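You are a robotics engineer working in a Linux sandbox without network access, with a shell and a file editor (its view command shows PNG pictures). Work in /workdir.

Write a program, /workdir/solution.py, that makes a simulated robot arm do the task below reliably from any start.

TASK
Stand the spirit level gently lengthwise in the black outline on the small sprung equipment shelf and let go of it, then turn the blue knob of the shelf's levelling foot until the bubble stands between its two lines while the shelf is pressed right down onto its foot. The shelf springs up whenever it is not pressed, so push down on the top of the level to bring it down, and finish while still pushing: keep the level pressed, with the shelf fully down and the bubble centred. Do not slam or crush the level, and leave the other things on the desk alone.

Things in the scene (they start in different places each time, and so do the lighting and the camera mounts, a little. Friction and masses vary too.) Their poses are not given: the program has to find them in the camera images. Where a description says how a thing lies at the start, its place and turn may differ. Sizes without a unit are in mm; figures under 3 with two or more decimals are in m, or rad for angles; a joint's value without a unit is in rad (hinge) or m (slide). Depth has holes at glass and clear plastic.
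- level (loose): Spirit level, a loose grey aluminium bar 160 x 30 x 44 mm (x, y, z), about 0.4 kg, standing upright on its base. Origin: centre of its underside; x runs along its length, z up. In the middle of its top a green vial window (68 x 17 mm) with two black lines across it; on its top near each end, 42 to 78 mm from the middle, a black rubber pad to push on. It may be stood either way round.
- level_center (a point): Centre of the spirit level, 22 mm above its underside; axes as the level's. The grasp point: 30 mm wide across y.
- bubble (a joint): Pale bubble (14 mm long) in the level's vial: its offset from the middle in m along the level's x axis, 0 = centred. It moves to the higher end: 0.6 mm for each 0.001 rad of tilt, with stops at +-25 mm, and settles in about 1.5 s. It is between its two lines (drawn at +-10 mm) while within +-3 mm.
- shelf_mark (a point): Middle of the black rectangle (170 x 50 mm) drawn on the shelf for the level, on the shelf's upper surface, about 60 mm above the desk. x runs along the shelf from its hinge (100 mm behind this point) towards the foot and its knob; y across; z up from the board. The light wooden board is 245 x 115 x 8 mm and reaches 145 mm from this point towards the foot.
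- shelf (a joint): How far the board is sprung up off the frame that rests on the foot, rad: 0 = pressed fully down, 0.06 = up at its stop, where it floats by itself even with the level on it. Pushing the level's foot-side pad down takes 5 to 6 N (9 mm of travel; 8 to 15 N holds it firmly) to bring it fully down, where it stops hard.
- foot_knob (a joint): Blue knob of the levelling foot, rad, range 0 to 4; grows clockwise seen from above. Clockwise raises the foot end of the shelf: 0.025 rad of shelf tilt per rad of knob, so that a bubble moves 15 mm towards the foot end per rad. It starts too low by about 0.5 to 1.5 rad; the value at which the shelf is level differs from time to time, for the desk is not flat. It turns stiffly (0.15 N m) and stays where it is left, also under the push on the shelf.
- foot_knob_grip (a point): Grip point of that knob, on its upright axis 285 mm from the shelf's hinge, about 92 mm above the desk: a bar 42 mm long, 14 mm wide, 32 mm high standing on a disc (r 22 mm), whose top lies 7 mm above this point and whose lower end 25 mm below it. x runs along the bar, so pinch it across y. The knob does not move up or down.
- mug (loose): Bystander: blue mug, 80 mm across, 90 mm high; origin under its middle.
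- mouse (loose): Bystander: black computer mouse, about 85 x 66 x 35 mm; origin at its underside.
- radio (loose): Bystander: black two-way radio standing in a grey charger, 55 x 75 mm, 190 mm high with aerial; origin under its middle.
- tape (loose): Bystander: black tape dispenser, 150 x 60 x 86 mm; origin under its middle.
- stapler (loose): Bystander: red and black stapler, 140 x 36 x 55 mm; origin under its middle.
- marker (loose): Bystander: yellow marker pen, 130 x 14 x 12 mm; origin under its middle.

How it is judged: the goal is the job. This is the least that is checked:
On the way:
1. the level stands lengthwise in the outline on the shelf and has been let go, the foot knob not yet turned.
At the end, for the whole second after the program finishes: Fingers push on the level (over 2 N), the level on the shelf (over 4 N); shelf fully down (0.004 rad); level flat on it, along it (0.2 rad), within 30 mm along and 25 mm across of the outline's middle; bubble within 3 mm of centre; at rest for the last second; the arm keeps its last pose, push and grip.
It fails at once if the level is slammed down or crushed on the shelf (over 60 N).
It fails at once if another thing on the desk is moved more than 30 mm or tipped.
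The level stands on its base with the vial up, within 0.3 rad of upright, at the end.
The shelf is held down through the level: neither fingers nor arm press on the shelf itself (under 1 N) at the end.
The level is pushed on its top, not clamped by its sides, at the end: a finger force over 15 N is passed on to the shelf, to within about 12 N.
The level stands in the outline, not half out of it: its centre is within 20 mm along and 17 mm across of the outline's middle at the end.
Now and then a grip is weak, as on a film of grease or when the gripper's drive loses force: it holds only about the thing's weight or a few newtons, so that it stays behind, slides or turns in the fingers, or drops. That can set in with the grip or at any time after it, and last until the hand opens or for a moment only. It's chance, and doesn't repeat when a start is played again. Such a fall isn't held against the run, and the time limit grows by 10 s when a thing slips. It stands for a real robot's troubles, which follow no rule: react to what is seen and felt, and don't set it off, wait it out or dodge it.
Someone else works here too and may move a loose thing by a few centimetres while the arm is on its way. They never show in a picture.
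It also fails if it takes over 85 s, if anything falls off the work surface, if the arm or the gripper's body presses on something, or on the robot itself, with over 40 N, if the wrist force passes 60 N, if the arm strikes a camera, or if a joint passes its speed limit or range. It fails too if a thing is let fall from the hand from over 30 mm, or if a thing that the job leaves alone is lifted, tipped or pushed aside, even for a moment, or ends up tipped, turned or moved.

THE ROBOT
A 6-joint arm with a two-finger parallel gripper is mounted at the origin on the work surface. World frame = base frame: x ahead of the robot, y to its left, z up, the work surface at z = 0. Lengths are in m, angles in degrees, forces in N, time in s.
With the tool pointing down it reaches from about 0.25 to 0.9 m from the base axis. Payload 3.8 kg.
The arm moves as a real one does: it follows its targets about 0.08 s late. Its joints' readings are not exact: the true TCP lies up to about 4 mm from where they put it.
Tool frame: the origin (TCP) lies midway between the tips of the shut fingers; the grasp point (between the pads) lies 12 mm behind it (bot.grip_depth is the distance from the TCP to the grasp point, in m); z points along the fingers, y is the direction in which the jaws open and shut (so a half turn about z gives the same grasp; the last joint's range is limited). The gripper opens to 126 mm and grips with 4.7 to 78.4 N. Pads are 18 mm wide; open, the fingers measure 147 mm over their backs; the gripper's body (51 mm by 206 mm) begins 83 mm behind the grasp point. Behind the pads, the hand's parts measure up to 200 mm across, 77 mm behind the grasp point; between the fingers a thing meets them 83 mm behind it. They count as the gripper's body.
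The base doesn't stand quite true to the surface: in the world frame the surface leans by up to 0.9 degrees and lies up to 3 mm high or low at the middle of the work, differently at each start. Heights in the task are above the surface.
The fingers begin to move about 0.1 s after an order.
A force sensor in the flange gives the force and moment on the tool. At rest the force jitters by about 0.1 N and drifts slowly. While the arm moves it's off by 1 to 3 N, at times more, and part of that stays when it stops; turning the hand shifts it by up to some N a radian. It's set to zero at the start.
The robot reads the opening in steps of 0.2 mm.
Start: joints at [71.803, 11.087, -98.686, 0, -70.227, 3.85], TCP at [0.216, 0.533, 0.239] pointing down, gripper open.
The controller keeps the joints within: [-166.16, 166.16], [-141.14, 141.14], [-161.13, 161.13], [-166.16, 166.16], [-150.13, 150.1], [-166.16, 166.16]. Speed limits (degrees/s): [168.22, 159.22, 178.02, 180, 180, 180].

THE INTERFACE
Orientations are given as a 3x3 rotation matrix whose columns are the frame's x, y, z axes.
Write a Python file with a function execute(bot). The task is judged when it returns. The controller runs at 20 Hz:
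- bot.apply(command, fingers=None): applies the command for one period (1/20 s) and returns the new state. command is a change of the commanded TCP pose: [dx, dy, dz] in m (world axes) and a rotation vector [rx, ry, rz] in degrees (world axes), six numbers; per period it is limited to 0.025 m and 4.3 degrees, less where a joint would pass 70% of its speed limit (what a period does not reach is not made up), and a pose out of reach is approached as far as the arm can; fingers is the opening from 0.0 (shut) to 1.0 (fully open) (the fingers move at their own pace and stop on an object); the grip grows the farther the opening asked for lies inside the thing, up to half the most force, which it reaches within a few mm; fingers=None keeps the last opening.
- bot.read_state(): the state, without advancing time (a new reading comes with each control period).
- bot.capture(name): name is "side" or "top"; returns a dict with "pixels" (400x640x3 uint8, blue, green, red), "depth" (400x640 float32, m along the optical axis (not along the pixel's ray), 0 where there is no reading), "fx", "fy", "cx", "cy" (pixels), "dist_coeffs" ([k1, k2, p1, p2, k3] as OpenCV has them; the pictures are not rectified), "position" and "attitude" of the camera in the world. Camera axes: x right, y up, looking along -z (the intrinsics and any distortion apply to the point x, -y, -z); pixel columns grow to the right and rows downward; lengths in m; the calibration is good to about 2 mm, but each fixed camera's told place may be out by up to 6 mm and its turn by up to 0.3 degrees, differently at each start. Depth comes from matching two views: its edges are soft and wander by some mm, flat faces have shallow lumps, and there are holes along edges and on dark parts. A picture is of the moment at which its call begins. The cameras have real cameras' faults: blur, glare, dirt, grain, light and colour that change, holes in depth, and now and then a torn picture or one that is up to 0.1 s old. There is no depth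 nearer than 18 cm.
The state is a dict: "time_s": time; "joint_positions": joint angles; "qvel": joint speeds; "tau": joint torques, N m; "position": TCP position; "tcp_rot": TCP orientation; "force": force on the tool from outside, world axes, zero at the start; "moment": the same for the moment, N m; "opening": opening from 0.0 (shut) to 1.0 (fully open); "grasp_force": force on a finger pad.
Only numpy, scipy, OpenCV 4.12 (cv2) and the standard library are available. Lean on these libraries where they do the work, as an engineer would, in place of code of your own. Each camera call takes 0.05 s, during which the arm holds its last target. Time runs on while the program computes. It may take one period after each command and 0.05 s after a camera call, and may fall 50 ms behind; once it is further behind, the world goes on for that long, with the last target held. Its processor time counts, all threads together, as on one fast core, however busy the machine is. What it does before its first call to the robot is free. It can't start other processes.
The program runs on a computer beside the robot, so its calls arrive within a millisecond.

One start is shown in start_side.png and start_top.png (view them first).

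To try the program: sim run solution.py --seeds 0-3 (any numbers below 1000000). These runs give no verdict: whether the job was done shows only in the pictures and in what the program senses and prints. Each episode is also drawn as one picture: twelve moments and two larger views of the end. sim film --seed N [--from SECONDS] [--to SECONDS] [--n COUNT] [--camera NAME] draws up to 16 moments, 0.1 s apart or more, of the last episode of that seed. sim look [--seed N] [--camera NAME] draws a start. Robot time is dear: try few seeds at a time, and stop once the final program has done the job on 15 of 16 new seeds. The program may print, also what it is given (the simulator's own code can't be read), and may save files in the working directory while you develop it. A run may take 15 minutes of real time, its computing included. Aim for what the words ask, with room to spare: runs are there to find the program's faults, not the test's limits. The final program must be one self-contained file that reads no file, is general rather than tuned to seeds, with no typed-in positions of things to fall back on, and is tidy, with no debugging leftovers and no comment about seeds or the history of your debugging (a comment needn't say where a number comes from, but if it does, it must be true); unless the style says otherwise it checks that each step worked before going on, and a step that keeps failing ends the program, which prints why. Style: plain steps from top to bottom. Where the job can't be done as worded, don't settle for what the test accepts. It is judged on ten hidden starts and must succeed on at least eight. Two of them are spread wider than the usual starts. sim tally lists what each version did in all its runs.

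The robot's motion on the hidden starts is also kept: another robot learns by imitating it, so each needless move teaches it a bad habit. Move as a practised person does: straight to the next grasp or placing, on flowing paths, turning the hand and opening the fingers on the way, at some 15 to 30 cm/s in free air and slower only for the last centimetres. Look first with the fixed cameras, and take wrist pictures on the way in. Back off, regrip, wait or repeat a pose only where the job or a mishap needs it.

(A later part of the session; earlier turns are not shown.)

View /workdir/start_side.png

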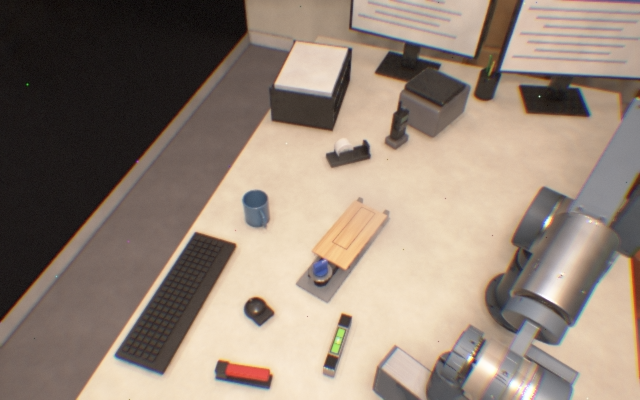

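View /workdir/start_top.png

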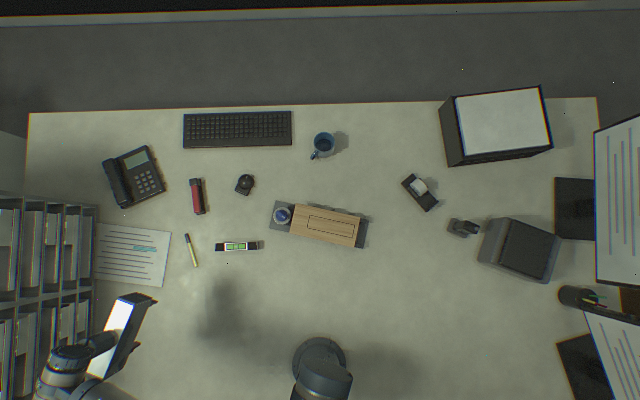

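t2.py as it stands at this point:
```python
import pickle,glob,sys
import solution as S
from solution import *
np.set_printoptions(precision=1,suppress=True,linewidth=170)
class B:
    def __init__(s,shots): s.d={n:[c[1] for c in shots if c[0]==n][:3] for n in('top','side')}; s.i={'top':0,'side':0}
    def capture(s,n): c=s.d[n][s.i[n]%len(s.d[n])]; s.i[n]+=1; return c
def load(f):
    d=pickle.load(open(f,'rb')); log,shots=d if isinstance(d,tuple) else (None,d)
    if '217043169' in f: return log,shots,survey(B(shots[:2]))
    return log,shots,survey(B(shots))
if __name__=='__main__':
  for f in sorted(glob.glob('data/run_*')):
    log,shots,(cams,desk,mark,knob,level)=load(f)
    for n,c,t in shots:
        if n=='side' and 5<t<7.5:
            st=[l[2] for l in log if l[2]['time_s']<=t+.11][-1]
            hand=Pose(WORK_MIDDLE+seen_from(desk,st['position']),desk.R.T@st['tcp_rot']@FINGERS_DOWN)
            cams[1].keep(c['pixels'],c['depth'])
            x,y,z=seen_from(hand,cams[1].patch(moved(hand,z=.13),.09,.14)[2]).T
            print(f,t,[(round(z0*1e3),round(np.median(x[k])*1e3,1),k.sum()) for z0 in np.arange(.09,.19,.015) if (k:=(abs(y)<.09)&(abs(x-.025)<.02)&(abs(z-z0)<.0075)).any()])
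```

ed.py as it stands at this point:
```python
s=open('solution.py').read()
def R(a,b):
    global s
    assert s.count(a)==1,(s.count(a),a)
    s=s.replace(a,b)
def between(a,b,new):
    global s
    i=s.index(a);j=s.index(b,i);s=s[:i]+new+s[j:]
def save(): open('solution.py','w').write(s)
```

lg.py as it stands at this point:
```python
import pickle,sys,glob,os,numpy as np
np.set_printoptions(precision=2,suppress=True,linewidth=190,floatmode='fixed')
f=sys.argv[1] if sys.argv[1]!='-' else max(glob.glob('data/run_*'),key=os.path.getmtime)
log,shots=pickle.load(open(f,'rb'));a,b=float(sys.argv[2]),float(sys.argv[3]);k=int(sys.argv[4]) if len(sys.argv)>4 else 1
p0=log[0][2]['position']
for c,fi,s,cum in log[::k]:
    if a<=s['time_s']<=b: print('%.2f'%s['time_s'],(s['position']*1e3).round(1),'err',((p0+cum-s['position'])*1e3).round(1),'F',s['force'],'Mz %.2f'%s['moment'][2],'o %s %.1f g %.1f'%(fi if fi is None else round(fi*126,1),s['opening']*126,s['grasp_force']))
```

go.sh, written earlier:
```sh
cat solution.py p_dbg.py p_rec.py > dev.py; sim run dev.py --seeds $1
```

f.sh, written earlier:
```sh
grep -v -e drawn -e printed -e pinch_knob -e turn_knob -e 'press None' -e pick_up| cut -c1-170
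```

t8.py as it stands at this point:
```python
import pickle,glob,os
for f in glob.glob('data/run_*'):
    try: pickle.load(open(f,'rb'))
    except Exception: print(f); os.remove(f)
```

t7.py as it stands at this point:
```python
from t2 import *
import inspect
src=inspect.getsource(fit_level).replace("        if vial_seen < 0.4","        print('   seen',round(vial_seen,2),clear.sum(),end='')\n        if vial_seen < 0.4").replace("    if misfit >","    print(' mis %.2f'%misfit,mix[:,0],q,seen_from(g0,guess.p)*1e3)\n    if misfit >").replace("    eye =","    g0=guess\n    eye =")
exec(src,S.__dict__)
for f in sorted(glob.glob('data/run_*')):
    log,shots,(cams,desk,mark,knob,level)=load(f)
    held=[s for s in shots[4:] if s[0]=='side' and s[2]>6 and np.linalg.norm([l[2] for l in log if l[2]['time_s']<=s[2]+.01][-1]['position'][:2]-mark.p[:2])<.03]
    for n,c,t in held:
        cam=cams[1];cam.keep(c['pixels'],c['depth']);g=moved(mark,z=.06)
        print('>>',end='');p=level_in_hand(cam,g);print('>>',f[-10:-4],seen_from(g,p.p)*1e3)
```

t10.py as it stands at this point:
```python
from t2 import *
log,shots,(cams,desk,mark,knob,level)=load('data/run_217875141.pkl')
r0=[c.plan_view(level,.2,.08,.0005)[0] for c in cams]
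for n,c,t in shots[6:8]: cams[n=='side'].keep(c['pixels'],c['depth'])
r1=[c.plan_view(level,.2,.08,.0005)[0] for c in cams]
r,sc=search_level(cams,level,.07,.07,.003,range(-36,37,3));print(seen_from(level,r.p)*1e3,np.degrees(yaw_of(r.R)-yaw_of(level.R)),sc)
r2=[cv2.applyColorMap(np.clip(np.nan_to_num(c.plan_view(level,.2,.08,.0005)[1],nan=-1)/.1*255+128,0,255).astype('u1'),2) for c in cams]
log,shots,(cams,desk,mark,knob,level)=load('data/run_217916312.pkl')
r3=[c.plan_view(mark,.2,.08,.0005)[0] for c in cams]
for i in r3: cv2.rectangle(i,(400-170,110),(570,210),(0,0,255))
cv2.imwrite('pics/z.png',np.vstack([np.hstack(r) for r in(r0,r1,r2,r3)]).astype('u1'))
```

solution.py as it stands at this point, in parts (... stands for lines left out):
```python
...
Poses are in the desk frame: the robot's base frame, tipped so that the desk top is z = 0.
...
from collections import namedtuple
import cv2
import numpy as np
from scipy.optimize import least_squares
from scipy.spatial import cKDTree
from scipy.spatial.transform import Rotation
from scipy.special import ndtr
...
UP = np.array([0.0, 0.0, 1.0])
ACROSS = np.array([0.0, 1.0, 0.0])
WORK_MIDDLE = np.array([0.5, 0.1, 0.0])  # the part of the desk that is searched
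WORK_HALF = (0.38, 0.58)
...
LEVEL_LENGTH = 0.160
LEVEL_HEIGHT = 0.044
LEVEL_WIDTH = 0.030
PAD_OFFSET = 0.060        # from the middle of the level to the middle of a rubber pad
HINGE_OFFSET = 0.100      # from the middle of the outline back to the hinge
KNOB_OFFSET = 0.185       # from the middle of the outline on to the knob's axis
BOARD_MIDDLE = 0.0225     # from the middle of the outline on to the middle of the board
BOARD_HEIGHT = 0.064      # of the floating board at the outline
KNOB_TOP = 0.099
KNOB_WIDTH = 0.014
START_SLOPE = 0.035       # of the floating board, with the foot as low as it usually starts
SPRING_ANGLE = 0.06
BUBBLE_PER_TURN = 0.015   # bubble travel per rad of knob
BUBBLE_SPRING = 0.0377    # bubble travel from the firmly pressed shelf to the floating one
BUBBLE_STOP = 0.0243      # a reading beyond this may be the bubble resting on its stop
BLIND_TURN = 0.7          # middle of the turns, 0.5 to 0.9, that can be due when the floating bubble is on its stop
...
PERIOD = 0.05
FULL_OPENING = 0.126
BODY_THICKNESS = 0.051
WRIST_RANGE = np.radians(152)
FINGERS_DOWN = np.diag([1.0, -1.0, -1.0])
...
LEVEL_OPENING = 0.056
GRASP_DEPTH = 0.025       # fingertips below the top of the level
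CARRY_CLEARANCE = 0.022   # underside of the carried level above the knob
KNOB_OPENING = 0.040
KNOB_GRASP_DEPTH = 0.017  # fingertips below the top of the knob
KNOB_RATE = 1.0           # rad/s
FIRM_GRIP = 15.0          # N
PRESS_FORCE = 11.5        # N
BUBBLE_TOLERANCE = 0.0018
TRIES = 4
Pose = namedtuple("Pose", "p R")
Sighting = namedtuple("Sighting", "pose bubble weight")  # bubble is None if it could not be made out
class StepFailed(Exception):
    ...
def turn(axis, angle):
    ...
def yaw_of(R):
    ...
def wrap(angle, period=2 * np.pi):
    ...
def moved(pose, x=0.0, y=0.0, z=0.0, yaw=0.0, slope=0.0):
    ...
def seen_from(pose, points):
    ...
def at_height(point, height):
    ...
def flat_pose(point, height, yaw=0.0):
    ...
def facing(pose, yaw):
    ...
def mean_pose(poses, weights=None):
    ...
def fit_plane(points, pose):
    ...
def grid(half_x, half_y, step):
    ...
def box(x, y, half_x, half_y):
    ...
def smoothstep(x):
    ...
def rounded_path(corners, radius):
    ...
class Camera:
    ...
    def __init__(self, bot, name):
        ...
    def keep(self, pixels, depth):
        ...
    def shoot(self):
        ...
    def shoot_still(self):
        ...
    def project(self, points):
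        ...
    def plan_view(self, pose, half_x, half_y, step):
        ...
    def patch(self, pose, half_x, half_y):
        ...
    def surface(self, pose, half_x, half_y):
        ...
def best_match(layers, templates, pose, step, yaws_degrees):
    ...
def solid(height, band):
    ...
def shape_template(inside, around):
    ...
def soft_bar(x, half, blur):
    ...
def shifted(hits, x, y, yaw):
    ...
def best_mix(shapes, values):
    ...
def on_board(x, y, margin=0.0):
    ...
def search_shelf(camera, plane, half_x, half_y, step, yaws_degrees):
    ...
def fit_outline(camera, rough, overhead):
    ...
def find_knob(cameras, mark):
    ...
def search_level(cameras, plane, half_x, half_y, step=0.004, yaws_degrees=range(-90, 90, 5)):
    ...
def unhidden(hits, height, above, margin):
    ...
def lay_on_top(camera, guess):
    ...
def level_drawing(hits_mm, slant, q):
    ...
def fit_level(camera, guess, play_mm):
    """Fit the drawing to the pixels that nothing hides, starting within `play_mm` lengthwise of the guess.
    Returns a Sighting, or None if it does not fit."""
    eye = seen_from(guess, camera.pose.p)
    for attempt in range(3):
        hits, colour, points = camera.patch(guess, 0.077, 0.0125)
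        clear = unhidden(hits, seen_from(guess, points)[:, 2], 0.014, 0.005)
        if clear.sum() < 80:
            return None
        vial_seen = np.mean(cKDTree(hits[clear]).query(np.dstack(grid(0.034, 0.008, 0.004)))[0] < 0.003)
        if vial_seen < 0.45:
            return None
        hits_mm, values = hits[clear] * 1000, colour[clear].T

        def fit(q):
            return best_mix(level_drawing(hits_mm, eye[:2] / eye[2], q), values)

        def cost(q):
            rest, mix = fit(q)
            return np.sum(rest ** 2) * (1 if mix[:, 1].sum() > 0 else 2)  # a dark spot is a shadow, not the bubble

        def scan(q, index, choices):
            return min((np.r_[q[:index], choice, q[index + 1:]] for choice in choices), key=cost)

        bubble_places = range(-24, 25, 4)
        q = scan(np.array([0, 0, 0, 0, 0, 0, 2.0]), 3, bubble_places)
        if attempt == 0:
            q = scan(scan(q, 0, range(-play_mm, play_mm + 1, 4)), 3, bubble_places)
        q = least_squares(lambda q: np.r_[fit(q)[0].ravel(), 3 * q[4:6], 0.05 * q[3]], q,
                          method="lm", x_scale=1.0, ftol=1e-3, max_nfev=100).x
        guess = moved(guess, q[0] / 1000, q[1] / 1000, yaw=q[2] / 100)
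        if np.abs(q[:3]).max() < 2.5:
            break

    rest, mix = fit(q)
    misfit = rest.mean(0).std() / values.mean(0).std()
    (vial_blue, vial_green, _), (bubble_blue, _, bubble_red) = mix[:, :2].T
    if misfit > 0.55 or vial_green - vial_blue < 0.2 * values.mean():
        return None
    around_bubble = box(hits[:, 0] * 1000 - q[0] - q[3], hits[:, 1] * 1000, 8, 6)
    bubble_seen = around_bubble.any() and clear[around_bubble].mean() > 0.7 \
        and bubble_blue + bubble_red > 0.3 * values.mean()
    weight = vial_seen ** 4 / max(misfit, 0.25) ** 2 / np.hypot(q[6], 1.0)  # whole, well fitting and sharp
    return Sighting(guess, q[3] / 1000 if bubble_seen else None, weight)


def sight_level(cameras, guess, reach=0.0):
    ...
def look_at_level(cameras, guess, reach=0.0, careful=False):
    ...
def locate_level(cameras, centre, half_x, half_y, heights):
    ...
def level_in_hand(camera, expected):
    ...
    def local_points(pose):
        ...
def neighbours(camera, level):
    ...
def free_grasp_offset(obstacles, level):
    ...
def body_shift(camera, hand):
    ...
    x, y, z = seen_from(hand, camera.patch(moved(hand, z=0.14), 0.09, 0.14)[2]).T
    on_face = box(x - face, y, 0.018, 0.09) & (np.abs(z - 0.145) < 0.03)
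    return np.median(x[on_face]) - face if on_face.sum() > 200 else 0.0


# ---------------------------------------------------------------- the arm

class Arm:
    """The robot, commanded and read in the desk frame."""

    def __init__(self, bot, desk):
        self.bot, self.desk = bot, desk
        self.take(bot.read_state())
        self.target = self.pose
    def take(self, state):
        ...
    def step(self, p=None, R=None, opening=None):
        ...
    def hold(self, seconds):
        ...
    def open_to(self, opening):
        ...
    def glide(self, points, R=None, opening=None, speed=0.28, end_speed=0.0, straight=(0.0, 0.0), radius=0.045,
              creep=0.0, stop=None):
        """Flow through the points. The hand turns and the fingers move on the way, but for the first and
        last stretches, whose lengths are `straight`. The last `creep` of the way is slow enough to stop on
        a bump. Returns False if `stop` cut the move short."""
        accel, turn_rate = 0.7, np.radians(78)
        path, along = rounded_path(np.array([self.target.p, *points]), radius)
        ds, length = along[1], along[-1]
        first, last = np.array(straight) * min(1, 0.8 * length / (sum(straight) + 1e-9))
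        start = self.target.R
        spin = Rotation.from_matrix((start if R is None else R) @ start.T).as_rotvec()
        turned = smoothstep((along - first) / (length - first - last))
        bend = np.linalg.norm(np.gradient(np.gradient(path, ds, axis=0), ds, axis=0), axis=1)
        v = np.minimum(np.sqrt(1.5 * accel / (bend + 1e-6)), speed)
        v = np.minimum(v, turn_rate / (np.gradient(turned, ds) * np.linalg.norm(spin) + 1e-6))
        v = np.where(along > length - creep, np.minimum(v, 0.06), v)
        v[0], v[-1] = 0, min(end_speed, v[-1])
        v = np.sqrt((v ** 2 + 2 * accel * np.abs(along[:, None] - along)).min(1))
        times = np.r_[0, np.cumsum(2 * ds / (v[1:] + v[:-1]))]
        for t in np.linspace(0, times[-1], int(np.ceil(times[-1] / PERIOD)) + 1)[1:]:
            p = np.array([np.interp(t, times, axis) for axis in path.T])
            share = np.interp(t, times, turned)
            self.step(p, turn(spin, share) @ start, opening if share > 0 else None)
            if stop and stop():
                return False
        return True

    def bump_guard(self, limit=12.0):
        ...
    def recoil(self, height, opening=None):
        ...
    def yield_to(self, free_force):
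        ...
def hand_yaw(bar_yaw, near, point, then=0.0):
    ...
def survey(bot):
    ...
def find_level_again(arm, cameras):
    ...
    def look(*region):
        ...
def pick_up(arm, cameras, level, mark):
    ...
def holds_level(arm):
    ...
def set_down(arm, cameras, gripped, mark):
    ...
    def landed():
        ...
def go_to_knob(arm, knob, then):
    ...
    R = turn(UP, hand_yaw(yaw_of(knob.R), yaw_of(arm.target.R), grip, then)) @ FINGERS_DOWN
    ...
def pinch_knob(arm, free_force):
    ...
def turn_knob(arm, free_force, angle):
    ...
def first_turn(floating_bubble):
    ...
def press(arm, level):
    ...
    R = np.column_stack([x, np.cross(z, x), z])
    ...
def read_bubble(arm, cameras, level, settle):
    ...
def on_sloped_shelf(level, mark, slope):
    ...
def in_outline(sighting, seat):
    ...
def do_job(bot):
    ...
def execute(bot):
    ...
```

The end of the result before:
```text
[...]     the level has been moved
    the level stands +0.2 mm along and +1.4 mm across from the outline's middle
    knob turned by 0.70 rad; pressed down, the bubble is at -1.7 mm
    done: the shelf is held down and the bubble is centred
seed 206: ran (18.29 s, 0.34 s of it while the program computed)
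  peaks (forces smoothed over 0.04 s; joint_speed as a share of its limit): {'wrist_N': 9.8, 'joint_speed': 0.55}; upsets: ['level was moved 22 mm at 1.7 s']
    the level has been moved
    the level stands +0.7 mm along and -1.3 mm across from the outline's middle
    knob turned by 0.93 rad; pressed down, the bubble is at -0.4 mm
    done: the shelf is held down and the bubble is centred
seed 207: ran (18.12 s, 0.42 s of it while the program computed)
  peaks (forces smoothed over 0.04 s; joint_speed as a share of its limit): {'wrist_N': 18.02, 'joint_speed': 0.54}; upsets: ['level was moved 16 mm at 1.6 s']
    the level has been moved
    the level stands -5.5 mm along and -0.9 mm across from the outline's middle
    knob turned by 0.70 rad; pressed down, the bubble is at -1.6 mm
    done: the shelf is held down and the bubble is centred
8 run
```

```bash
cd /workdir; sh go.sh 202 | sh f.sh | head -24; cat > t14.py <<'E'
from t2 import *
import inspect,os
f=max(glob.glob('data/run_*'),key=os.path.getmtime)
log,shots,(cams,desk,mark,knob,level)=load(f)
src=inspect.getsource(fit_level).replace("        if vial_seen < 0.4","        print('   seen',round(vial_seen,2),clear.sum(),end='')\n        if vial_seen < 0.4").replace("    if misfit >","    print(' mis %.2f'%misfit,mix[:,:2].T.ravel(),values.mean(),q)\n    if misfit >");exec(src,S.__dict__)
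T=[]
for n,c,t in shots[9:17]:
    cam=cams[n=='side'];cam.keep(c['pixels'],c['depth']);g=flat_pose(mark.p,mark.p[2]+.041,yaw_of(mark.R));print(n,t);S.fit_level(cam,g,4)
    T.append(cam.plan_view(g,.1,.04,.00025)[0].astype('u1'))
cv2.imwrite('pics/z.png',np.vstack([np.hstack(T[i:i+2]) for i in range(0,8,2)]))
E
python3 t14.py
```

View /workdir/pics/z.png

```text
seed 202: ran (22.07 s, 1.02 s of it while the program computed)
  peaks (forces smoothed over 0.04 s; joint_speed as a share of its limit): {'wrist_N': 10.52, 'joint_speed': 0.46}
    0.5 lay_on_top [336.  284.   42.2] y70.0 s0.0 
    0.6 sight_level S([336.9 286.9  44. ] y70.8 s0.0 b=0.4 w=7.3) t:0.8/7 s:-0.1/6
    0.6 survey [500. 100.   1.] y0.0 s-0.1 | [ 440.4 -211.    64.8] y95.4 s2.0 | [423.  -26.9  99. ] y76.5 s0.0 | [336.9 286.9  44. ] y70.8 s0.0 
    6.5 lay_on_top [ 441.3 -211.4  127.6] y95.4 s2.0 
    6.5 level_in_hand [ 441.7 -211.6  125.6] y95.4 s2.0 
    7.6 set_down [-0.3 -0.5 -0. ] 
    9.5 sight_level S([ 440.9 -210.   108.9] y95.9 s2.0 b=23.3 w=6.3) s:31.3/4 t:23.3/6 s:- rel [ 2.4 -0.5  0. ]
    the level stands +2.4 mm along and -0.5 mm across from the outline's middle
    10.6 sight_level S([ 440.9 -209.8  108.9] y96.0 s2.0 b=24.1 w=8.9) t:24.1/9 s:- rel [ 2.6 -0.5  0. ]
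    15.8 sight_level S([ 440.4 -210.9  105.3] y96.4 s0.0 b=1.5 w=1.0) t:1.6/1 s:1.2/1 rel [ 1.5  0.  -3.5]
    16.1 sight_level S([ 440.9 -210.8  105.3] y96.2 s0.0 b=None w=0.9) t:None/1 s:None/0 rel [ 1.5 -0.5 -3.5]
    16.7 sight_level S([ 440.4 -211.   105.3] y96.2 s0.0 b=None w=0.5) t:None/0 s:None/0 rel [ 1.4  0.1 -3.5]
    17.3 sight_level S([ 440.9 -210.9  105.3] y96.1 s0.0 b=None w=0.9) t:None/1 s:None/0 rel [ 1.5 -0.5 -3.5]
    17.9 sight_level S([ 440.8 -211.3  105.3] y96.0 s0.0 b=None w=0.5) t:None/0 s:None/0 rel [ 1.1 -0.3 -3.5]
    18.5 sight_level S([ 440.8 -211.   105.3] y96.0 s0.0 b=None w=1.0) t:None/1 s:None/0 rel [ 1.4 -0.4 -3.5]
    19.1 sight_level S([ 440.8 -211.   105.3] y95.9 s0.0 b=None w=0.7) t:None/1 s:None/0 rel [ 1.3 -0.3 -3.5]
    19.7 sight_level S([ 440.4 -211.2  105.3] y96.2 s0.0 b=-1.0 w=0.5) t:None/1 s:-1.0/0 rel [ 1.2  0.1 -3.5]
    20.0 sight_level S([ 441.2 -210.9  105.3] y96.1 s0.0 b=None w=0.7) t:None/1 s:- rel [ 1.4 -0.8 -3.5]
    20.6 sight_level S([ 441.1 -210.9  105.3] y96.2 s0.0 b=None w=1.7) t:None/2 s:None/0 rel [ 1.5 -0.6 -3.5]
    giving up: the bubble cannot be read
    /workdir/data/run_218531425.pkl
1 run
top 9.3833
   seen 1.0 316 mis 0.30 [ 1.1 80.2 27.1 37.5 -5.9 37.5] 59.314346 [ 0.7 -0.5  1.  22.7 -0.5 -0.2  0.6]
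side 9.4333
top 10.5333
   seen 1.0 316 mis 0.30 [ 4.3 87.6 30.6 33.3 -4.7 33. ] 58.901897 [ 0.7 -0.5  1.  24.  -0.3 -0.   0.6]
side 10.5833
top 15.6833
   seen 0.72 175 mis 0.31 [-17.3  85.3  35.5  77.    9.   49.6] 82.16381 [ 0.1 -0.8  0.4  1.7 -0.2  0.1 -0. ]
side 15.7333
   seen 0.69 163   seen 0.76 179 mis 0.36 [ 63.7 157.3 109.3  52.7   7.7  54.5] 65.81378 [-1.  -0.2 -1.   1.1 -1.4  0.9  3.9]
top 15.9833
   seen 0.58 164 mis 0.32 [-23.4  85.3  36.5  66.8   8.3  56. ] 78.85366 [ 0.1 -0.8  0.6  0.9 -0.3 -0.2 -0. ]
side 16.0333
   seen 0.6 165 mis 0.28 [ 55.5 140.4 108.7  56.3  20.9  58.3] 61.414143 [ 1.3  0.6  1.5  1.1 -1.3  0.9  3.7]
```

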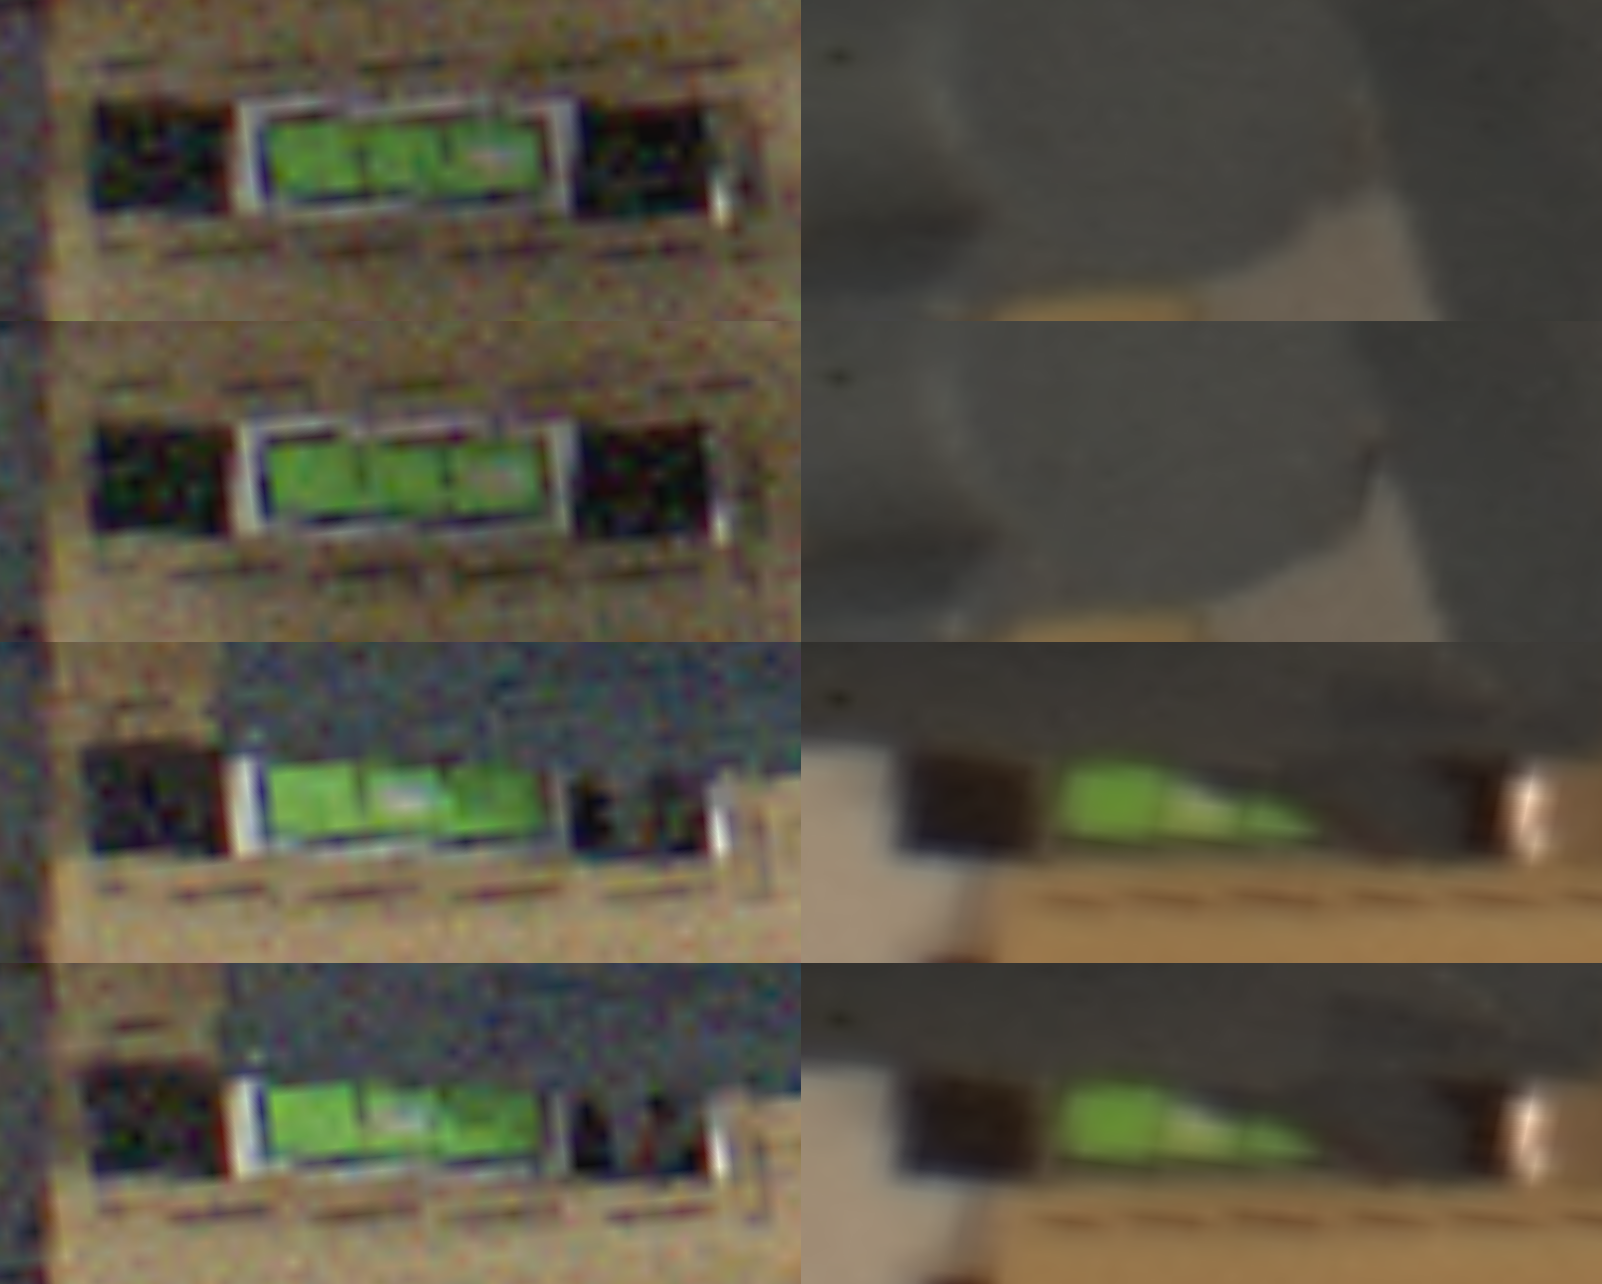

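```bash
cd /workdir; cat > e13.py <<'E'
from ed import *
R("def press(arm, level):","def press(arm, cameras, level):")
R("press(arm, Pose(floating","press(arm, cameras, Pose(floating")
R("    z = -(UP + 0.45 * outward + 0.2 * forward)\n","""    sight_lines = [camera.pose.p - level.p for camera in cameras]
    lean = np.clip(max(line @ outward / line[2] for line in sight_lines) + 0.64, 0.45, 0.85)
    z = -(UP + lean * outward + 0.2 * forward)
""")
R("clear[around_bubble].mean() > 0.7","clear[around_bubble].mean() > 0.55")
save()
E
python3 e13.py; sh go.sh 202,101 | grep -v -e drawn -e printed | tail -32 | cut -c1-150; sim run solution.py --seeds 300-307 | grep -v -e printed -e drawn
```

```text
    10.6 sight_level S([ 441.2 -211.4  108.8] y96.2 s2.0 b=23.8 w=9.3) t:23.8/9 s:- rel [ 1.  -0.7  0. ]
    12.2 turn_knob [421.8 -27.5  99. ] y23.5 s0.0 tcp [422.  -27.4  81.6] y23.5 s0.1 tgt [421.7 -27.5  80.5] y23.5 s-0.0
    15.3 press None tcp [ 427.1 -156.9  108.4] y-1.4 s-30.5 tgt [ 427.4 -157.   107.5] y-1.3 s-30.5
    15.9 sight_level S([ 441.1 -213.   105.3] y95.8 s0.0 b=2.0 w=6.5) t:1.6/7 s:3.5/2 rel [-0.6 -0.4 -3.5]
    16.2 sight_level S([ 441.  -213.   105.3] y95.8 s0.0 b=1.1 w=7.0) t:0.8/7 s:2.6/1 rel [-0.7 -0.4 -3.5]
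    16.5 sight_level S([ 441.  -212.5  105.3] y95.9 s0.0 b=0.5 w=6.5) t:0.9/6 s:-0.9/2 rel [-0.2 -0.4 -3.5]
    16.9 sight_level S([ 441.1 -213.   105.3] y95.9 s0.0 b=1.6 w=7.0) t:1.3/7 s:3.1/1 rel [-0.7 -0.5 -3.4]
    17.2 sight_level S([ 441.1 -212.9  105.3] y95.7 s0.0 b=1.3 w=6.7) t:1.0/7 s:2.9/1 rel [-0.6 -0.4 -3.5]
    knob turned by 0.93 rad; pressed down, the bubble is at +1.4 mm
    done: the shelf is held down and the bubble is centred
    /workdir/data/run_218562662.pkl
seed 101: ran (17.77 s, 0.37 s of it while the program computed)
  peaks (forces smoothed over 0.04 s; joint_speed as a share of its limit): {'wrist_N': 11.64, 'joint_speed': 0.62}
    0.5 lay_on_top [352.  324.   42.3] y75.0 s0.0 
    0.6 sight_level S([353.2 326.7  44. ] y76.6 s0.0 b=-0.8 w=11.2) t:-0.8/11 s:-0.7/8
    0.6 survey [500.  100.   -2.5] y0.0 s1.0 | [ 500.9 -226.9   63.7] y92.4 s2.0 | [493.2 -42.2  99. ] y57.7 s0.0 | [353.2 326.7  44. ] y76.6 s0.0 
    3.5 pick_up [353.2 326.7  44. ] y76.6 s0.0 
    6.7 lay_on_top [ 501.7 -228.3  126.8] y92.4 s2.0 
    6.7 level_in_hand [ 502.6 -225.8  125.4] y92.4 s2.0 
    7.9 set_down [-1.3  5.2  0.2] 
    9.8 sight_level S([ 500.3 -229.6  107.7] y92.3 s2.0 b=21.3 w=12.6) s:-7.0/6 t:21.3/13 s:- rel [-1.1  0.8 -0. ]
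    the level stands -1.1 mm along and +0.8 mm across from the outline's middle
    10.8 pinch_knob None tcp [491.4 -37.4  81.8] y57.6 s-0.0 tgt [491.9 -37.1  82.1] y57.7 s0.0
    10.9 sight_level S([ 500.5 -229.6  107.7] y92.6 s2.0 b=21.4 w=12.7) t:21.4/13 s:- rel [-1.1  0.5  0. ]
    12.7 turn_knob [491.3 -36.9  99. ] y-4.7 s0.0 tcp [493.  -36.9  82.7] y-4.7 s0.1 tgt [493.1 -37.6  81.8] y-4.7 s0.0
    15.6 press None tcp [ 488.9 -167.7  107.9] y-4.3 s-28.5 tgt [ 489.  -168.1  107. ] y-4.3 s-28.4
    16.1 sight_level S([ 500.4 -230.7  104.2] y92.3 s-0.0 b=0.8 w=16.0) t:0.8/16 s:1.2/1 rel [-2.3  0.7 -3.4]
    16.4 sight_level S([ 500.4 -230.7  104.2] y92.4 s-0.0 b=0.3 w=15.1) t:0.3/15 s:0.3/2 rel [-2.3  0.7 -3.4]
    knob turned by 1.09 rad; pressed down, the bubble is at +0.6 mm
    done: the shelf is held down and the bubble is centred
    /workdir/data/run_218558882.pkl
2 run
seed 300: ran (19.74 s, 0.29 s of it while the program computed)
  peaks (forces smoothed over 0.04 s; joint_speed as a share of its limit): {'wrist_N': 16.58, 'joint_speed': 0.44}; upsets: ['level was moved 15 mm at 1.7 s']
    the level has been moved
    the level stands -1.1 mm along and -2.2 mm across from the outline's middle
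    knob turned by 1.09 rad; pressed down, the bubble is at +0.7 mm
    done: the shelf is held down and the bubble is centred
seed 301: ran (20.15 s, 0.3 s of it while the program computed)
  peaks (forces smoothed over 0.04 s; joint_speed as a share of its limit): {'wrist_N': 11.47, 'joint_speed': 0.46}; upsets: ['level was moved 23 mm at 1.6 s']
    the level has been moved
    the level slipped out of the fingers
    the level has been moved
    the level stands +0.5 mm along and -0.1 mm across from the outline's middle
    knob turned by 1.36 rad; pressed down, the bubble is at +0.3 mm
    done: the shelf is held down and the bubble is centred
seed 302: ran (17.84 s, 0.34 s of it while the program computed)
  peaks (forces smoothed over 0.04 s; joint_speed as a share of its limit): {'wrist_N': 11.0, 'joint_speed': 0.64}; upsets: ['level was moved 35 mm at 1.6 s']
    the level has been moved
    the level stands -1.2 mm along and +0.2 mm across from the outline's middle
    knob turned by 0.70 rad; pressed down, the bubble is at +1.4 mm
    done: the shelf is held down and the bubble is centred
seed 303: stopped at 6.43 s: the force at the wrist passed 60 N (6.43 s, 0.33 s of it while the program computed)
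  peaks (forces smoothed over 0.04 s; joint_speed as a share of its limit): {'wrist_N': 60.03, 'joint_speed': 0.67}
seed 304: stopped at 6.48 s: the force at the wrist passed 60 N (6.48 s, 0.39 s of it while the program computed)
  peaks (forces smoothed over 0.04 s; joint_speed as a share of its limit): {'wrist_N': 62.4, 'joint_speed': 0.69}
seed 305: ran (18.2 s, 0.35 s of it while the program computed)
  peaks (forces smoothed over 0.04 s; joint_speed as a share of its limit): {'wrist_N': 15.37, 'joint_speed': 0.58}; upsets: ['level was moved 32 mm at 1.2 s']
    the level has been moved
    the level stands +0.1 mm along and -0.2 mm across from the outline's middle
    knob turned by 1.14 rad; pressed down, the bubble is at +0.3 mm
    done: the shelf is held down and the bubble is centred
seed 306: ran (19.17 s, 0.33 s of it while the program computed)
  peaks (forces smoothed over 0.04 s; joint_speed as a share of its limit): {'wrist_N': 11.35, 'joint_speed': 0.39}; upsets: ['level was moved 31 mm at 1.3 s']
    the level has been moved
    the level stands +0.5 mm along and +0.0 mm across from the outline's middle
    knob turned by 1.22 rad; pressed down, the bubble is at +0.6 mm
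    done: the shelf is held down and the bubble is centred
seed 307: ran (18.47 s, 0.52 s of it while the program computed)
  peaks (forces smoothed over 0.04 s; joint_speed as a share of its limit): {'wrist_N': 16.47, 'joint_speed': 0.49}
    the level stands +2.5 mm along and +0.6 mm across from the outline's middle
    knob turned by 1.53 rad; pressed down, the bubble is at +0.4 mm
    done: the shelf is held down and the bubble is centred
8 run
```

```bash
cd /workdir; ls -t pics | head -8; sim film --seed 303 --from 5.3 --to 6.4 --n 12 --camera side; sh go.sh 303,304 | cut -c1-170; for f in $(ls -t data/run_* | head -2); do python3 lg.py $f 3.4 6.6 | awk 'NR%4==0 || NR>44'; echo; done
```

```text
film_75_307.png
film_75_306.png
film_75_305.png
film_75_304.png
film_75_303.png
film_75_302.png
film_75_301.png
film_75_300.png
picture: /workdir/pics/part_2_303.png
seed 303: stopped at 6.47 s: the force at the wrist passed 60 N (6.47 s, 0.35 s of it while the program computed)
  peaks (forces smoothed over 0.04 s; joint_speed as a share of its limit): {'wrist_N': 61.14, 'joint_speed': 0.69}
  printed:
    0.5 lay_on_top [352.  248.   43.2] y-10.0 s0.0 
    0.7 sight_level S([349.2 249.2  44. ] y-11.8 s-0.0 b=0.7 w=11.0) t:0.7/11 s:0.6/7
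    0.7 survey [500.  100.   -1.2] y-0.0 s-0.2 | [ 575. -133.   63.] y92.0 s2.0 | [568.6  51.7  99. ] y69.4 s0.0 | [349.2 249.2  44. ] y-11.8 s-0.0 
    4.0 pick_up [349.2 249.2  44. ] y-11.8 s-0.0 
    /workdir/data/run_218629762.pkl
seed 304: stopped at 6.47 s: the force at the wrist passed 60 N (6.47 s, 0.38 s of it while the program computed)
  peaks (forces smoothed over 0.04 s; joint_speed as a share of its limit): {'wrist_N': 62.35, 'joint_speed': 0.69}
  printed:
    0.5 lay_on_top [412.  208.   42.9] y-10.0 s0.0 
    0.7 sight_level S([412.2 207.2  44. ] y-12.3 s-0.0 b=0.8 w=11.8) t:0.7/12 s:0.9/7
    0.7 survey [500.  100.    4.4] y0.0 s-0.4 | [ 642.6 -142.1   61.8] y94.0 s2.0 | [629.7  42.3  99. ] y77.5 s0.0 | [412.2 207.2  44. ] y-12.3 s-0.0 
    4.1 pick_up [412.2 207.2  44. ] y-12.3 s-0.0 
    /workdir/data/run_218629642.pkl
seed 303 drawn, picture: /workdir/pics/film_77_303.png
seed 304 drawn, picture: /workdir/pics/film_77_304.png
2 run
3.55 [349.80 248.90  25.50] err [-0.50  0.40 -4.30] F [-1.59  8.85  1.52] Mz 0.25 o None 56.1 g 0.0
3.75 [348.80 248.10  17.00] err [0.50 1.20 0.80] F [-1.94  8.53  0.18] Mz 0.23 o 20.0 56.1 g 0.0
3.95 [349.00 248.30  17.00] err [0.30 0.90 0.80] F [-2.83  7.45  6.12] Mz 0.23 o 20.0 29.8 g 39.2
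4.15 [347.80 247.70  20.30] err [ 1.50  1.60 11.30] F [-1.57  8.76 -3.89] Mz 0.24 o None 29.8 g 39.2
4.35 [344.60 245.10  50.90] err [ 4.90  4.30 22.00] F [-2.72  8.07 -3.15] Mz 0.23 o None 29.8 g 39.2
4.55 [347.10 247.20 104.40] err [ 5.70 -3.00 16.70] F [-2.12  9.42 -2.59] Mz 0.25 o None 29.8 g 39.2
4.75 [359.30 231.30 135.20] err [ 11.60 -17.60   3.60] F [-3.03 10.13 -2.38] Mz 0.26 o None 29.8 g 39.2
4.95 [384.90 185.60 138.10] err [ 14.10 -19.60   0.80] F [-3.57  9.69 -3.19] Mz 0.29 o None 29.8 g 39.2
5.15 [406.90 151.30 140.60] err [ 19.50 -32.00  -1.70] F [-2.79  7.05 -0.87] Mz 0.30 o None 29.8 g 39.2
5.35 [401.80 163.40 129.40] err [ 49.50 -86.40   9.60] F [-5.46 10.06 -3.67] Mz 0.32 o None 29.8 g 39.2
5.55 [393.50 166.40 109.90] err [  82.40 -131.10   29.20] F [-5.40  9.88 -3.47] Mz 0.32 o None 29.8 g 39.2
5.60 [392.30 165.70 103.60] err [  89.90 -141.00   35.40] F [-6.59  9.98 -2.83] Mz 0.33 o None 29.8 g 39.2
5.65 [391.60 164.20  96.80] err [  97.00 -150.50   42.30] F [-6.76 10.20 -3.88] Mz 0.34 o None 29.8 g 39.2
5.70 [391.60 161.90  89.30] err [ 103.60 -159.50   49.80] F [-7.68  9.61 -3.35] Mz 0.34 o None 29.8 g 39.2
5.75 [392.40 159.00  81.20] err [ 109.80 -168.40   58.00] F [-6.93  8.15 -3.29] Mz 0.31 o None 29.8 g 39.2
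5.80 [393.90 156.10  72.90] err [ 115.30 -177.40   66.20] F [-7.90  8.88 -4.17] Mz 0.33 o None 29.8 g 39.2
5.85 [397.00 152.10  65.10] err [ 119.30 -185.40   74.00] F [-8.87  9.44 -2.93] Mz 0.37 o None 29.8 g 39.2
5.90 [401.10 146.20  57.10] err [ 122.20 -191.50   82.00] F [-7.76  8.40 -4.12] Mz 0.36 o None 29.8 g 39.2
5.95 [405.90 138.30  49.10] err [ 124.50 -195.60   90.00] F [-8.04  7.97 -6.09] Mz 0.37 o None 29.8 g 39.2
6.00 [411.30 128.80  41.60] err [ 126.10 -198.00   97.50] F [-8.65  8.02 -4.57] Mz 0.35 o None 29.8 g 39.2
6.05 [417.20 118.00  35.20] err [ 127.20 -199.20  104.00] F [-8.04  8.73 -5.34] Mz 0.35 o None 29.8 g 39.2
6.10 [424.00 106.40  30.40] err [ 127.50 -199.50  108.80] F [-7.02  9.50  2.06] Mz 0.41 o None 29.8 g 39.2
6.15 [431.30  94.10  27.20] err [ 126.90 -198.60  111.40] F [-9.16  9.63  2.22] Mz 0.41 o None 29.8 g 39.2
6.20 [438.40  81.20  25.10] err [ 125.50 -195.40  111.00] F [-5.47  7.57  3.66] Mz 0.43 o None 29.8 g 39.2
6.25 [442.40  70.50  23.20] err [ 126.00 -192.30  108.50] F [-9.00  5.12  3.13] Mz 0.19 o None 29.8 g 39.2
6.30 [445.30  65.40  22.10] err [ 126.40 -192.90  103.80] F [-11.17   8.37   8.97] Mz 0.39 o None 29.8 g 39.2
6.35 [449.40  62.70  21.80] err [ 124.40 -194.00   96.60] F [-14.21  16.59  45.00] Mz 1.04 o None 29.8 g 39.2
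6.40 [454.90  58.50  21.80] err [ 104.90 -175.80   82.60] F [-11.39  10.97  46.44] Mz 0.86 o None 29.8 g 39.2
6.45 [458.30  57.80  21.60] err [ 101.50 -175.20   82.00] F [-12.44  -2.25  59.83] Mz -0.71 o None 29.8 g 39.1

3.58 [412.90 206.80  38.20] err [-0.50  0.30 -4.40] F [5.23 1.07 0.67] Mz 0.02 o None 56.1 g 0.0
3.78 [412.20 207.00  26.40] err [ 0.10  0.20 -1.90] F [ 5.56  1.98 -0.04] Mz 0.02 o None 56.1 g 0.0
3.98 [411.60 206.60  23.70] err [0.80 0.50 0.80] F [4.80 1.63 0.47] Mz 0.02 o 20.0 42.2 g 0.0
4.18 [411.70 206.80  23.80] err [0.70 0.30 4.40] F [4.69 2.48 1.43] Mz 0.01 o None 29.8 g 39.2
4.38 [407.10 204.10  38.10] err [ 5.40  2.80 17.90] F [ 5.41  1.62 -5.04] Mz 0.03 o None 29.8 g 39.2
4.58 [407.90 205.00  84.50] err [ 5.20  1.40 23.30] F [ 4.33  2.24 -4.33] Mz 0.02 o None 29.8 g 39.2
4.78 [415.30 202.00 132.20] err [  9.10 -12.80   8.50] F [ 4.61  3.60 -1.13] Mz 0.02 o None 29.8 g 39.2
4.98 [438.40 168.90 146.60] err [ 13.80 -22.00  -1.60] F [ 5.15  1.43 -1.88] Mz 0.02 o None 29.8 g 39.2
5.18 [461.70 135.00 146.10] err [ 20.10 -33.20  -1.50] F [ 4.59 -1.44 -5.04] Mz 0.02 o None 29.8 g 39.2
5.38 [464.30 152.40 136.80] err [ 43.40 -90.00   7.30] F [ 6.21  3.70 -3.41] Mz 0.06 o None 29.8 g 39.2
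5.58 [458.60 159.30 115.00] err [  73.80 -134.40   28.80] F [ 6.56  3.76 -1.88] Mz 0.07 o None 29.8 g 39.2
5.63 [458.10 159.50 108.80] err [  80.60 -144.00   34.90] F [ 5.47  3.90 -2.41] Mz 0.07 o None 29.8 g 39.2
5.68 [458.00 158.90 102.10] err [  87.00 -153.00   41.50] F [ 4.14  4.43 -3.24] Mz 0.08 o None 29.8 g 39.2
5.73 [458.40 157.40  94.90] err [  93.00 -161.40   48.60] F [ 5.83  6.25 -3.02] Mz 0.09 o None 29.8 g 39.2
5.78 [459.30 155.20  87.10] err [  98.70 -169.20   56.30] F [ 4.79  5.68 -1.77] Mz 0.04 o None 29.8 g 39.2
5.83 [460.70 153.20  79.10] err [ 104.10 -177.60   64.20] F [ 3.68  6.47 -3.03] Mz 0.09 o None 29.8 g 39.2
5.88 [463.50 150.10  71.70] err [ 108.40 -185.30   71.60] F [ 4.56  7.05 -2.90] Mz 0.12 o None 29.8 g 39.2
5.93 [467.80 145.40  64.70] err [ 111.70 -192.10   78.40] F [ 4.26  7.68 -3.78] Mz 0.13 o None 29.8 g 39.2
5.98 [473.00 138.80  57.40] err [ 114.20 -197.10   85.60] F [ 5.12  7.66 -3.17] Mz 0.15 o None 29.8 g 39.2
6.03 [478.50 129.90  50.00] err [ 116.40 -200.00   92.90] F [ 5.23  6.01 -3.85] Mz 0.15 o None 29.8 g 39.2
6.08 [484.20 119.20  43.10] err [ 118.30 -201.00   99.60] F [ 4.77  4.39 -4.97] Mz 0.13 o None 29.8 g 39.2
6.13 [490.60 107.40  37.60] err [ 119.60 -200.90  105.00] F [2.35 7.00 3.61] Mz 0.16 o None 29.8 g 39.2
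6.18 [498.10  95.20  34.00] err [ 119.70 -200.30  108.50] F [3.31 7.07 3.65] Mz 0.18 o None 29.8 g 39.2
6.23 [505.40  82.30  31.50] err [ 119.70 -198.40  110.20] F [6.84 6.58 5.84] Mz 0.23 o None 29.8 g 39.2
6.28 [510.20  70.30  29.30] err [ 121.00 -195.70  109.60] F [4.65 5.78 6.98] Mz 0.18 o None 29.8 g 39.2
6.33 [514.80  60.90  27.70] err [ 121.20 -193.50  106.70] F [2.66 5.88 6.47] Mz 0.08 o None 29.8 g 39.2
6.38 [520.70  54.20  26.50] err [ 118.70 -192.20  101.70] F [-3.87  9.12 29.04] Mz 0.39 o None 29.8 g 39.2
6.43 [527.90  49.90  26.10] err [  97.40 -173.70   88.30] F [-0.93 10.04 58.54] Mz 0.75 o None 29.8 g 39.2
```

```bash
cd /workdir; cat > e14.py <<'E'
from ed import *
R("    near = neutral + wrap(near - neutral)\n","")
R('''    def step(self''','''    def yaw(self):
        """The hand's yaw, counted the way the wrist is wound: it does not jump at half a turn."""
        neutral = np.arctan2(self.target.p[1], self.target.p[0])
        return neutral + wrap(yaw_of(self.target.R) - neutral)

    def step(self''')
R('''        self.target = goal
''','''        self.target = goal
        if np.linalg.norm(goal.p - self.pose.p) > 0.05:
            raise StepFailed("the arm does not follow its path")
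''')
R('''    place_yaw = hand_yaw(yaw_of(mark.R), yaw_of(arm.target.R), mark.p)
    halfway = yaw_of(arm.target.R) + wrap(place_yaw - yaw_of(arm.target.R)) / 2
''','''    halfway = (arm.yaw() + hand_yaw(yaw_of(mark.R), arm.yaw(), mark.p)) / 2
''')
R("hand_yaw(yaw_of(mark.R), yaw_of(arm.target.R), mark.p))","hand_yaw(yaw_of(mark.R), arm.yaw(), mark.p))")
R("hand_yaw(yaw_of(knob.R), yaw_of(arm.target.R), grip, then)","hand_yaw(yaw_of(knob.R), arm.yaw(), grip, then)")
R("WRIST_RANGE = np.radians(152)","WRIST_RANGE = np.radians(145)  # to either side of the arm's own direction")
save()
E
python3 e14.py
cat > t15.py <<'E'
from solution import *
rng=np.random.default_rng(0);worst=0;tot=[]
class Bot:
    def __init__(s): s.p=np.array([.216,.533,.239]);s.R=turn(UP,np.radians(68))@FINGERS_DOWN;s.y=np.radians(68);s.m=0
    def read_state(s): return dict(position=s.p,tcp_rot=s.R,force=np.zeros(3),opening=1,grasp_force=0)
    def apply(s,c,f=None):
        assert np.linalg.norm(c[3:])<4.3 and np.linalg.norm(c[:3])<.025,c
        s.p=s.p+c[:3];R=turn(np.radians(c[3:]),1)@s.R;s.y+=wrap(yaw_of(R)-yaw_of(s.R));s.R=R
        s.m=max(s.m,abs(np.degrees(np.arctan2(s.p[1],s.p[0])-s.y)+4));return s.read_state()
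for i in range(500):
    b=Bot();a=Arm(b,Pose(WORK_MIDDLE,np.eye(3)))
    L=flat_pose([rng.uniform(.3,.62),rng.uniform(.12,.5)],.044,rng.uniform(-4,4));M=flat_pose([rng.uniform(.38,.7),rng.uniform(-.32,0)],.064,np.radians(rng.uniform(50,130)))
    h=(a.yaw()+hand_yaw(yaw_of(M.R),a.yaw(),M.p))/2;g=facing(L,hand_yaw(yaw_of(L.R),h,L.p))
    a.glide([at_height(L.p,.13),at_height(L.p,.02)],g.R@FINGERS_DOWN,straight=(0,.02))
    s=facing(M,hand_yaw(yaw_of(M.R),a.yaw(),M.p));a.glide([at_height(L.p,.14),at_height(M.p,.14),at_height(M.p,.085)],s.R@FINGERS_DOWN,straight=(.07,.02))
    K=moved(M,.185,z=.035,yaw=rng.uniform(-1.6,1.6));go_to_knob(a,K,-1.8)
    R=a.target.R;ang=rng.uniform(.4,1.8)
    for k in range(40): a.step(None,turn(UP,-ang*(k+1)/40)@R)
    a.glide([at_height(M.p,.13)],turn(UP,yaw_of(M.R)-np.pi/2)@FINGERS_DOWN)
    worst=max(worst,b.m);tot.append(b.m)
print(worst,np.percentile(tot,[50,90,99]))
E
python3 t15.py;  sim run solution.py --seeds 303,304 | grep -v -e printed -e drawn
```

```text
337.37127755463086 [109.47862921 134.72692902 318.26747408]
seed 303: ran (20.47 s, 0.37 s of it while the program computed)
  peaks (forces smoothed over 0.04 s; joint_speed as a share of its limit): {'wrist_N': 10.16, 'joint_speed': 0.58}
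    the level slipped out of the fingers
    the level has been moved
    the level stands -0.0 mm along and -0.2 mm across from the outline's middle
    knob turned by 1.37 rad; pressed down, the bubble is at -0.5 mm
    done: the shelf is held down and the bubble is centred
seed 304: ran (18.34 s, 0.39 s of it while the program computed)
  peaks (forces smoothed over 0.04 s; joint_speed as a share of its limit): {'wrist_N': 19.39, 'joint_speed': 0.6}
    the level stands -1.8 mm along and -0.9 mm across from the outline's middle
    knob turned by 1.45 rad; pressed down, the bubble is at -0.6 mm
    done: the shelf is held down and the bubble is centred
2 run
```

```bash
cd /workdir; cat > e15.py <<'E'
from ed import *
between("    def yaw(self)","    def step(",'')
s_=None
import ed
ed.s=ed.s.replace("arm.yaw()","wound_yaw(arm.target)")
R("class Arm:",'''def wound_yaw(hand):
    """The hand's yaw, counted the way the wrist is wound: it does not jump at half a turn."""
    neutral = np.arctan2(hand.p[1], hand.p[0])
    return neutral + wrap(yaw_of(hand.R) - neutral)


class Arm:''')
R('''        spin = Rotation.from_matrix((start if R is None else R) @ start.T).as_rotvec()
''','''        end = Pose(path[-1], start if R is None else R)
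        spin = Rotation.from_matrix(end.R @ start.T).as_rotvec()
        if abs(wound_yaw(end) - wound_yaw(self.target) - spin[2]) > np.pi and abs(spin[2]) > 0.5:
            spin *= 1 - 2 * np.pi / np.linalg.norm(spin)  # the short way round would pass the wrist's stop
''')
save()
E
python3 e15.py; sed -i 's/a\.yaw()/wound_yaw(a.target)/g' t15.py; python3 t15.py; awk 'length>120' solution.py; sim run solution.py --seeds 400-407 | grep -v -e printed -e drawn
```

```text
142.13571679606915 [109.40490312 133.78007007 140.86545896]
seed 400: ran (21.58 s, 0.48 s of it while the program computed)
  peaks (forces smoothed over 0.04 s; joint_speed as a share of its limit): {'wrist_N': 17.24, 'joint_speed': 0.59}
    the level slipped out of the fingers
    the level stands +1.5 mm along and -0.2 mm across from the outline's middle
    knob turned by 0.93 rad; pressed down, the bubble is at +0.5 mm
    done: the shelf is held down and the bubble is centred
seed 401: ran (19.8 s, 0.35 s of it while the program computed)
  peaks (forces smoothed over 0.04 s; joint_speed as a share of its limit): {'wrist_N': 12.98, 'joint_speed': 0.63}; upsets: ['level was moved 19 mm at 2.0 s']
    the level has been moved
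    the level stands +4.1 mm along and -0.7 mm across from the outline's middle
    knob turned by 1.24 rad; pressed down, the bubble is at +1.4 mm
    done: the shelf is held down and the bubble is centred
seed 402: ran (17.94 s, 0.34 s of it while the program computed)
  peaks (forces smoothed over 0.04 s; joint_speed as a share of its limit): {'wrist_N': 22.47, 'joint_speed': 0.49}; upsets: ['level was moved 20 mm at 1.2 s']
    the level has been moved
    the level stands +1.4 mm along and -0.9 mm across from the outline's middle
    knob turned by 1.11 rad; pressed down, the bubble is at +1.1 mm
    done: the shelf is held down and the bubble is centred
seed 403: ran (18.57 s, 0.28 s of it while the program computed)
  peaks (forces smoothed over 0.04 s; joint_speed as a share of its limit): {'wrist_N': 18.2, 'joint_speed': 0.42}; upsets: ['level was moved 28 mm at 1.8 s']
    the level has been moved
    the level stands -1.1 mm along and -2.5 mm across from the outline's middle
    knob turned by 1.46 rad; pressed down, the bubble is at -0.6 mm
    done: the shelf is held down and the bubble is centred
seed 404: ran (18.52 s, 0.33 s of it while the program computed)
  peaks (forces smoothed over 0.04 s; joint_speed as a share of its limit): {'wrist_N': 13.7, 'joint_speed': 0.41}; upsets: ['level was moved 27 mm at 2.2 s']
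    the level has been moved
    the level stands +0.5 mm along and -1.7 mm across from the outline's middle
    knob turned by 1.00 rad; pressed down, the bubble is at -1.5 mm
    done: the shelf is held down and the bubble is centred
seed 405: ran (17.62 s, 0.47 s of it while the program computed)
  peaks (forces smoothed over 0.04 s; joint_speed as a share of its limit): {'wrist_N': 20.75, 'joint_speed': 0.53}
    the level stands -2.6 mm along and -1.1 mm across from the outline's middle
    knob turned by 1.05 rad; pressed down, the bubble is at -0.1 mm
    done: the shelf is held down and the bubble is centred
seed 406: ran (18.07 s, 0.27 s of it while the program computed)
  peaks (forces smoothed over 0.04 s; joint_speed as a share of its limit): {'wrist_N': 13.37, 'joint_speed': 0.6}
    the level stands +2.7 mm along and -0.8 mm across from the outline's middle
    knob turned by 1.08 rad; pressed down, the bubble is at -0.1 mm
    done: the shelf is held down and the bubble is centred
seed 407: ran (18.67 s, 0.37 s of it while the program computed)
  peaks (forces smoothed over 0.04 s; joint_speed as a share of its limit): {'wrist_N': 13.36, 'joint_speed': 0.54}
    the level stands +2.2 mm along and -0.2 mm across from the outline's middle
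    knob turned by 1.00 rad; pressed down, the bubble is at +0.0 mm
    done: the shelf is held down and the bubble is centred
8 run
```

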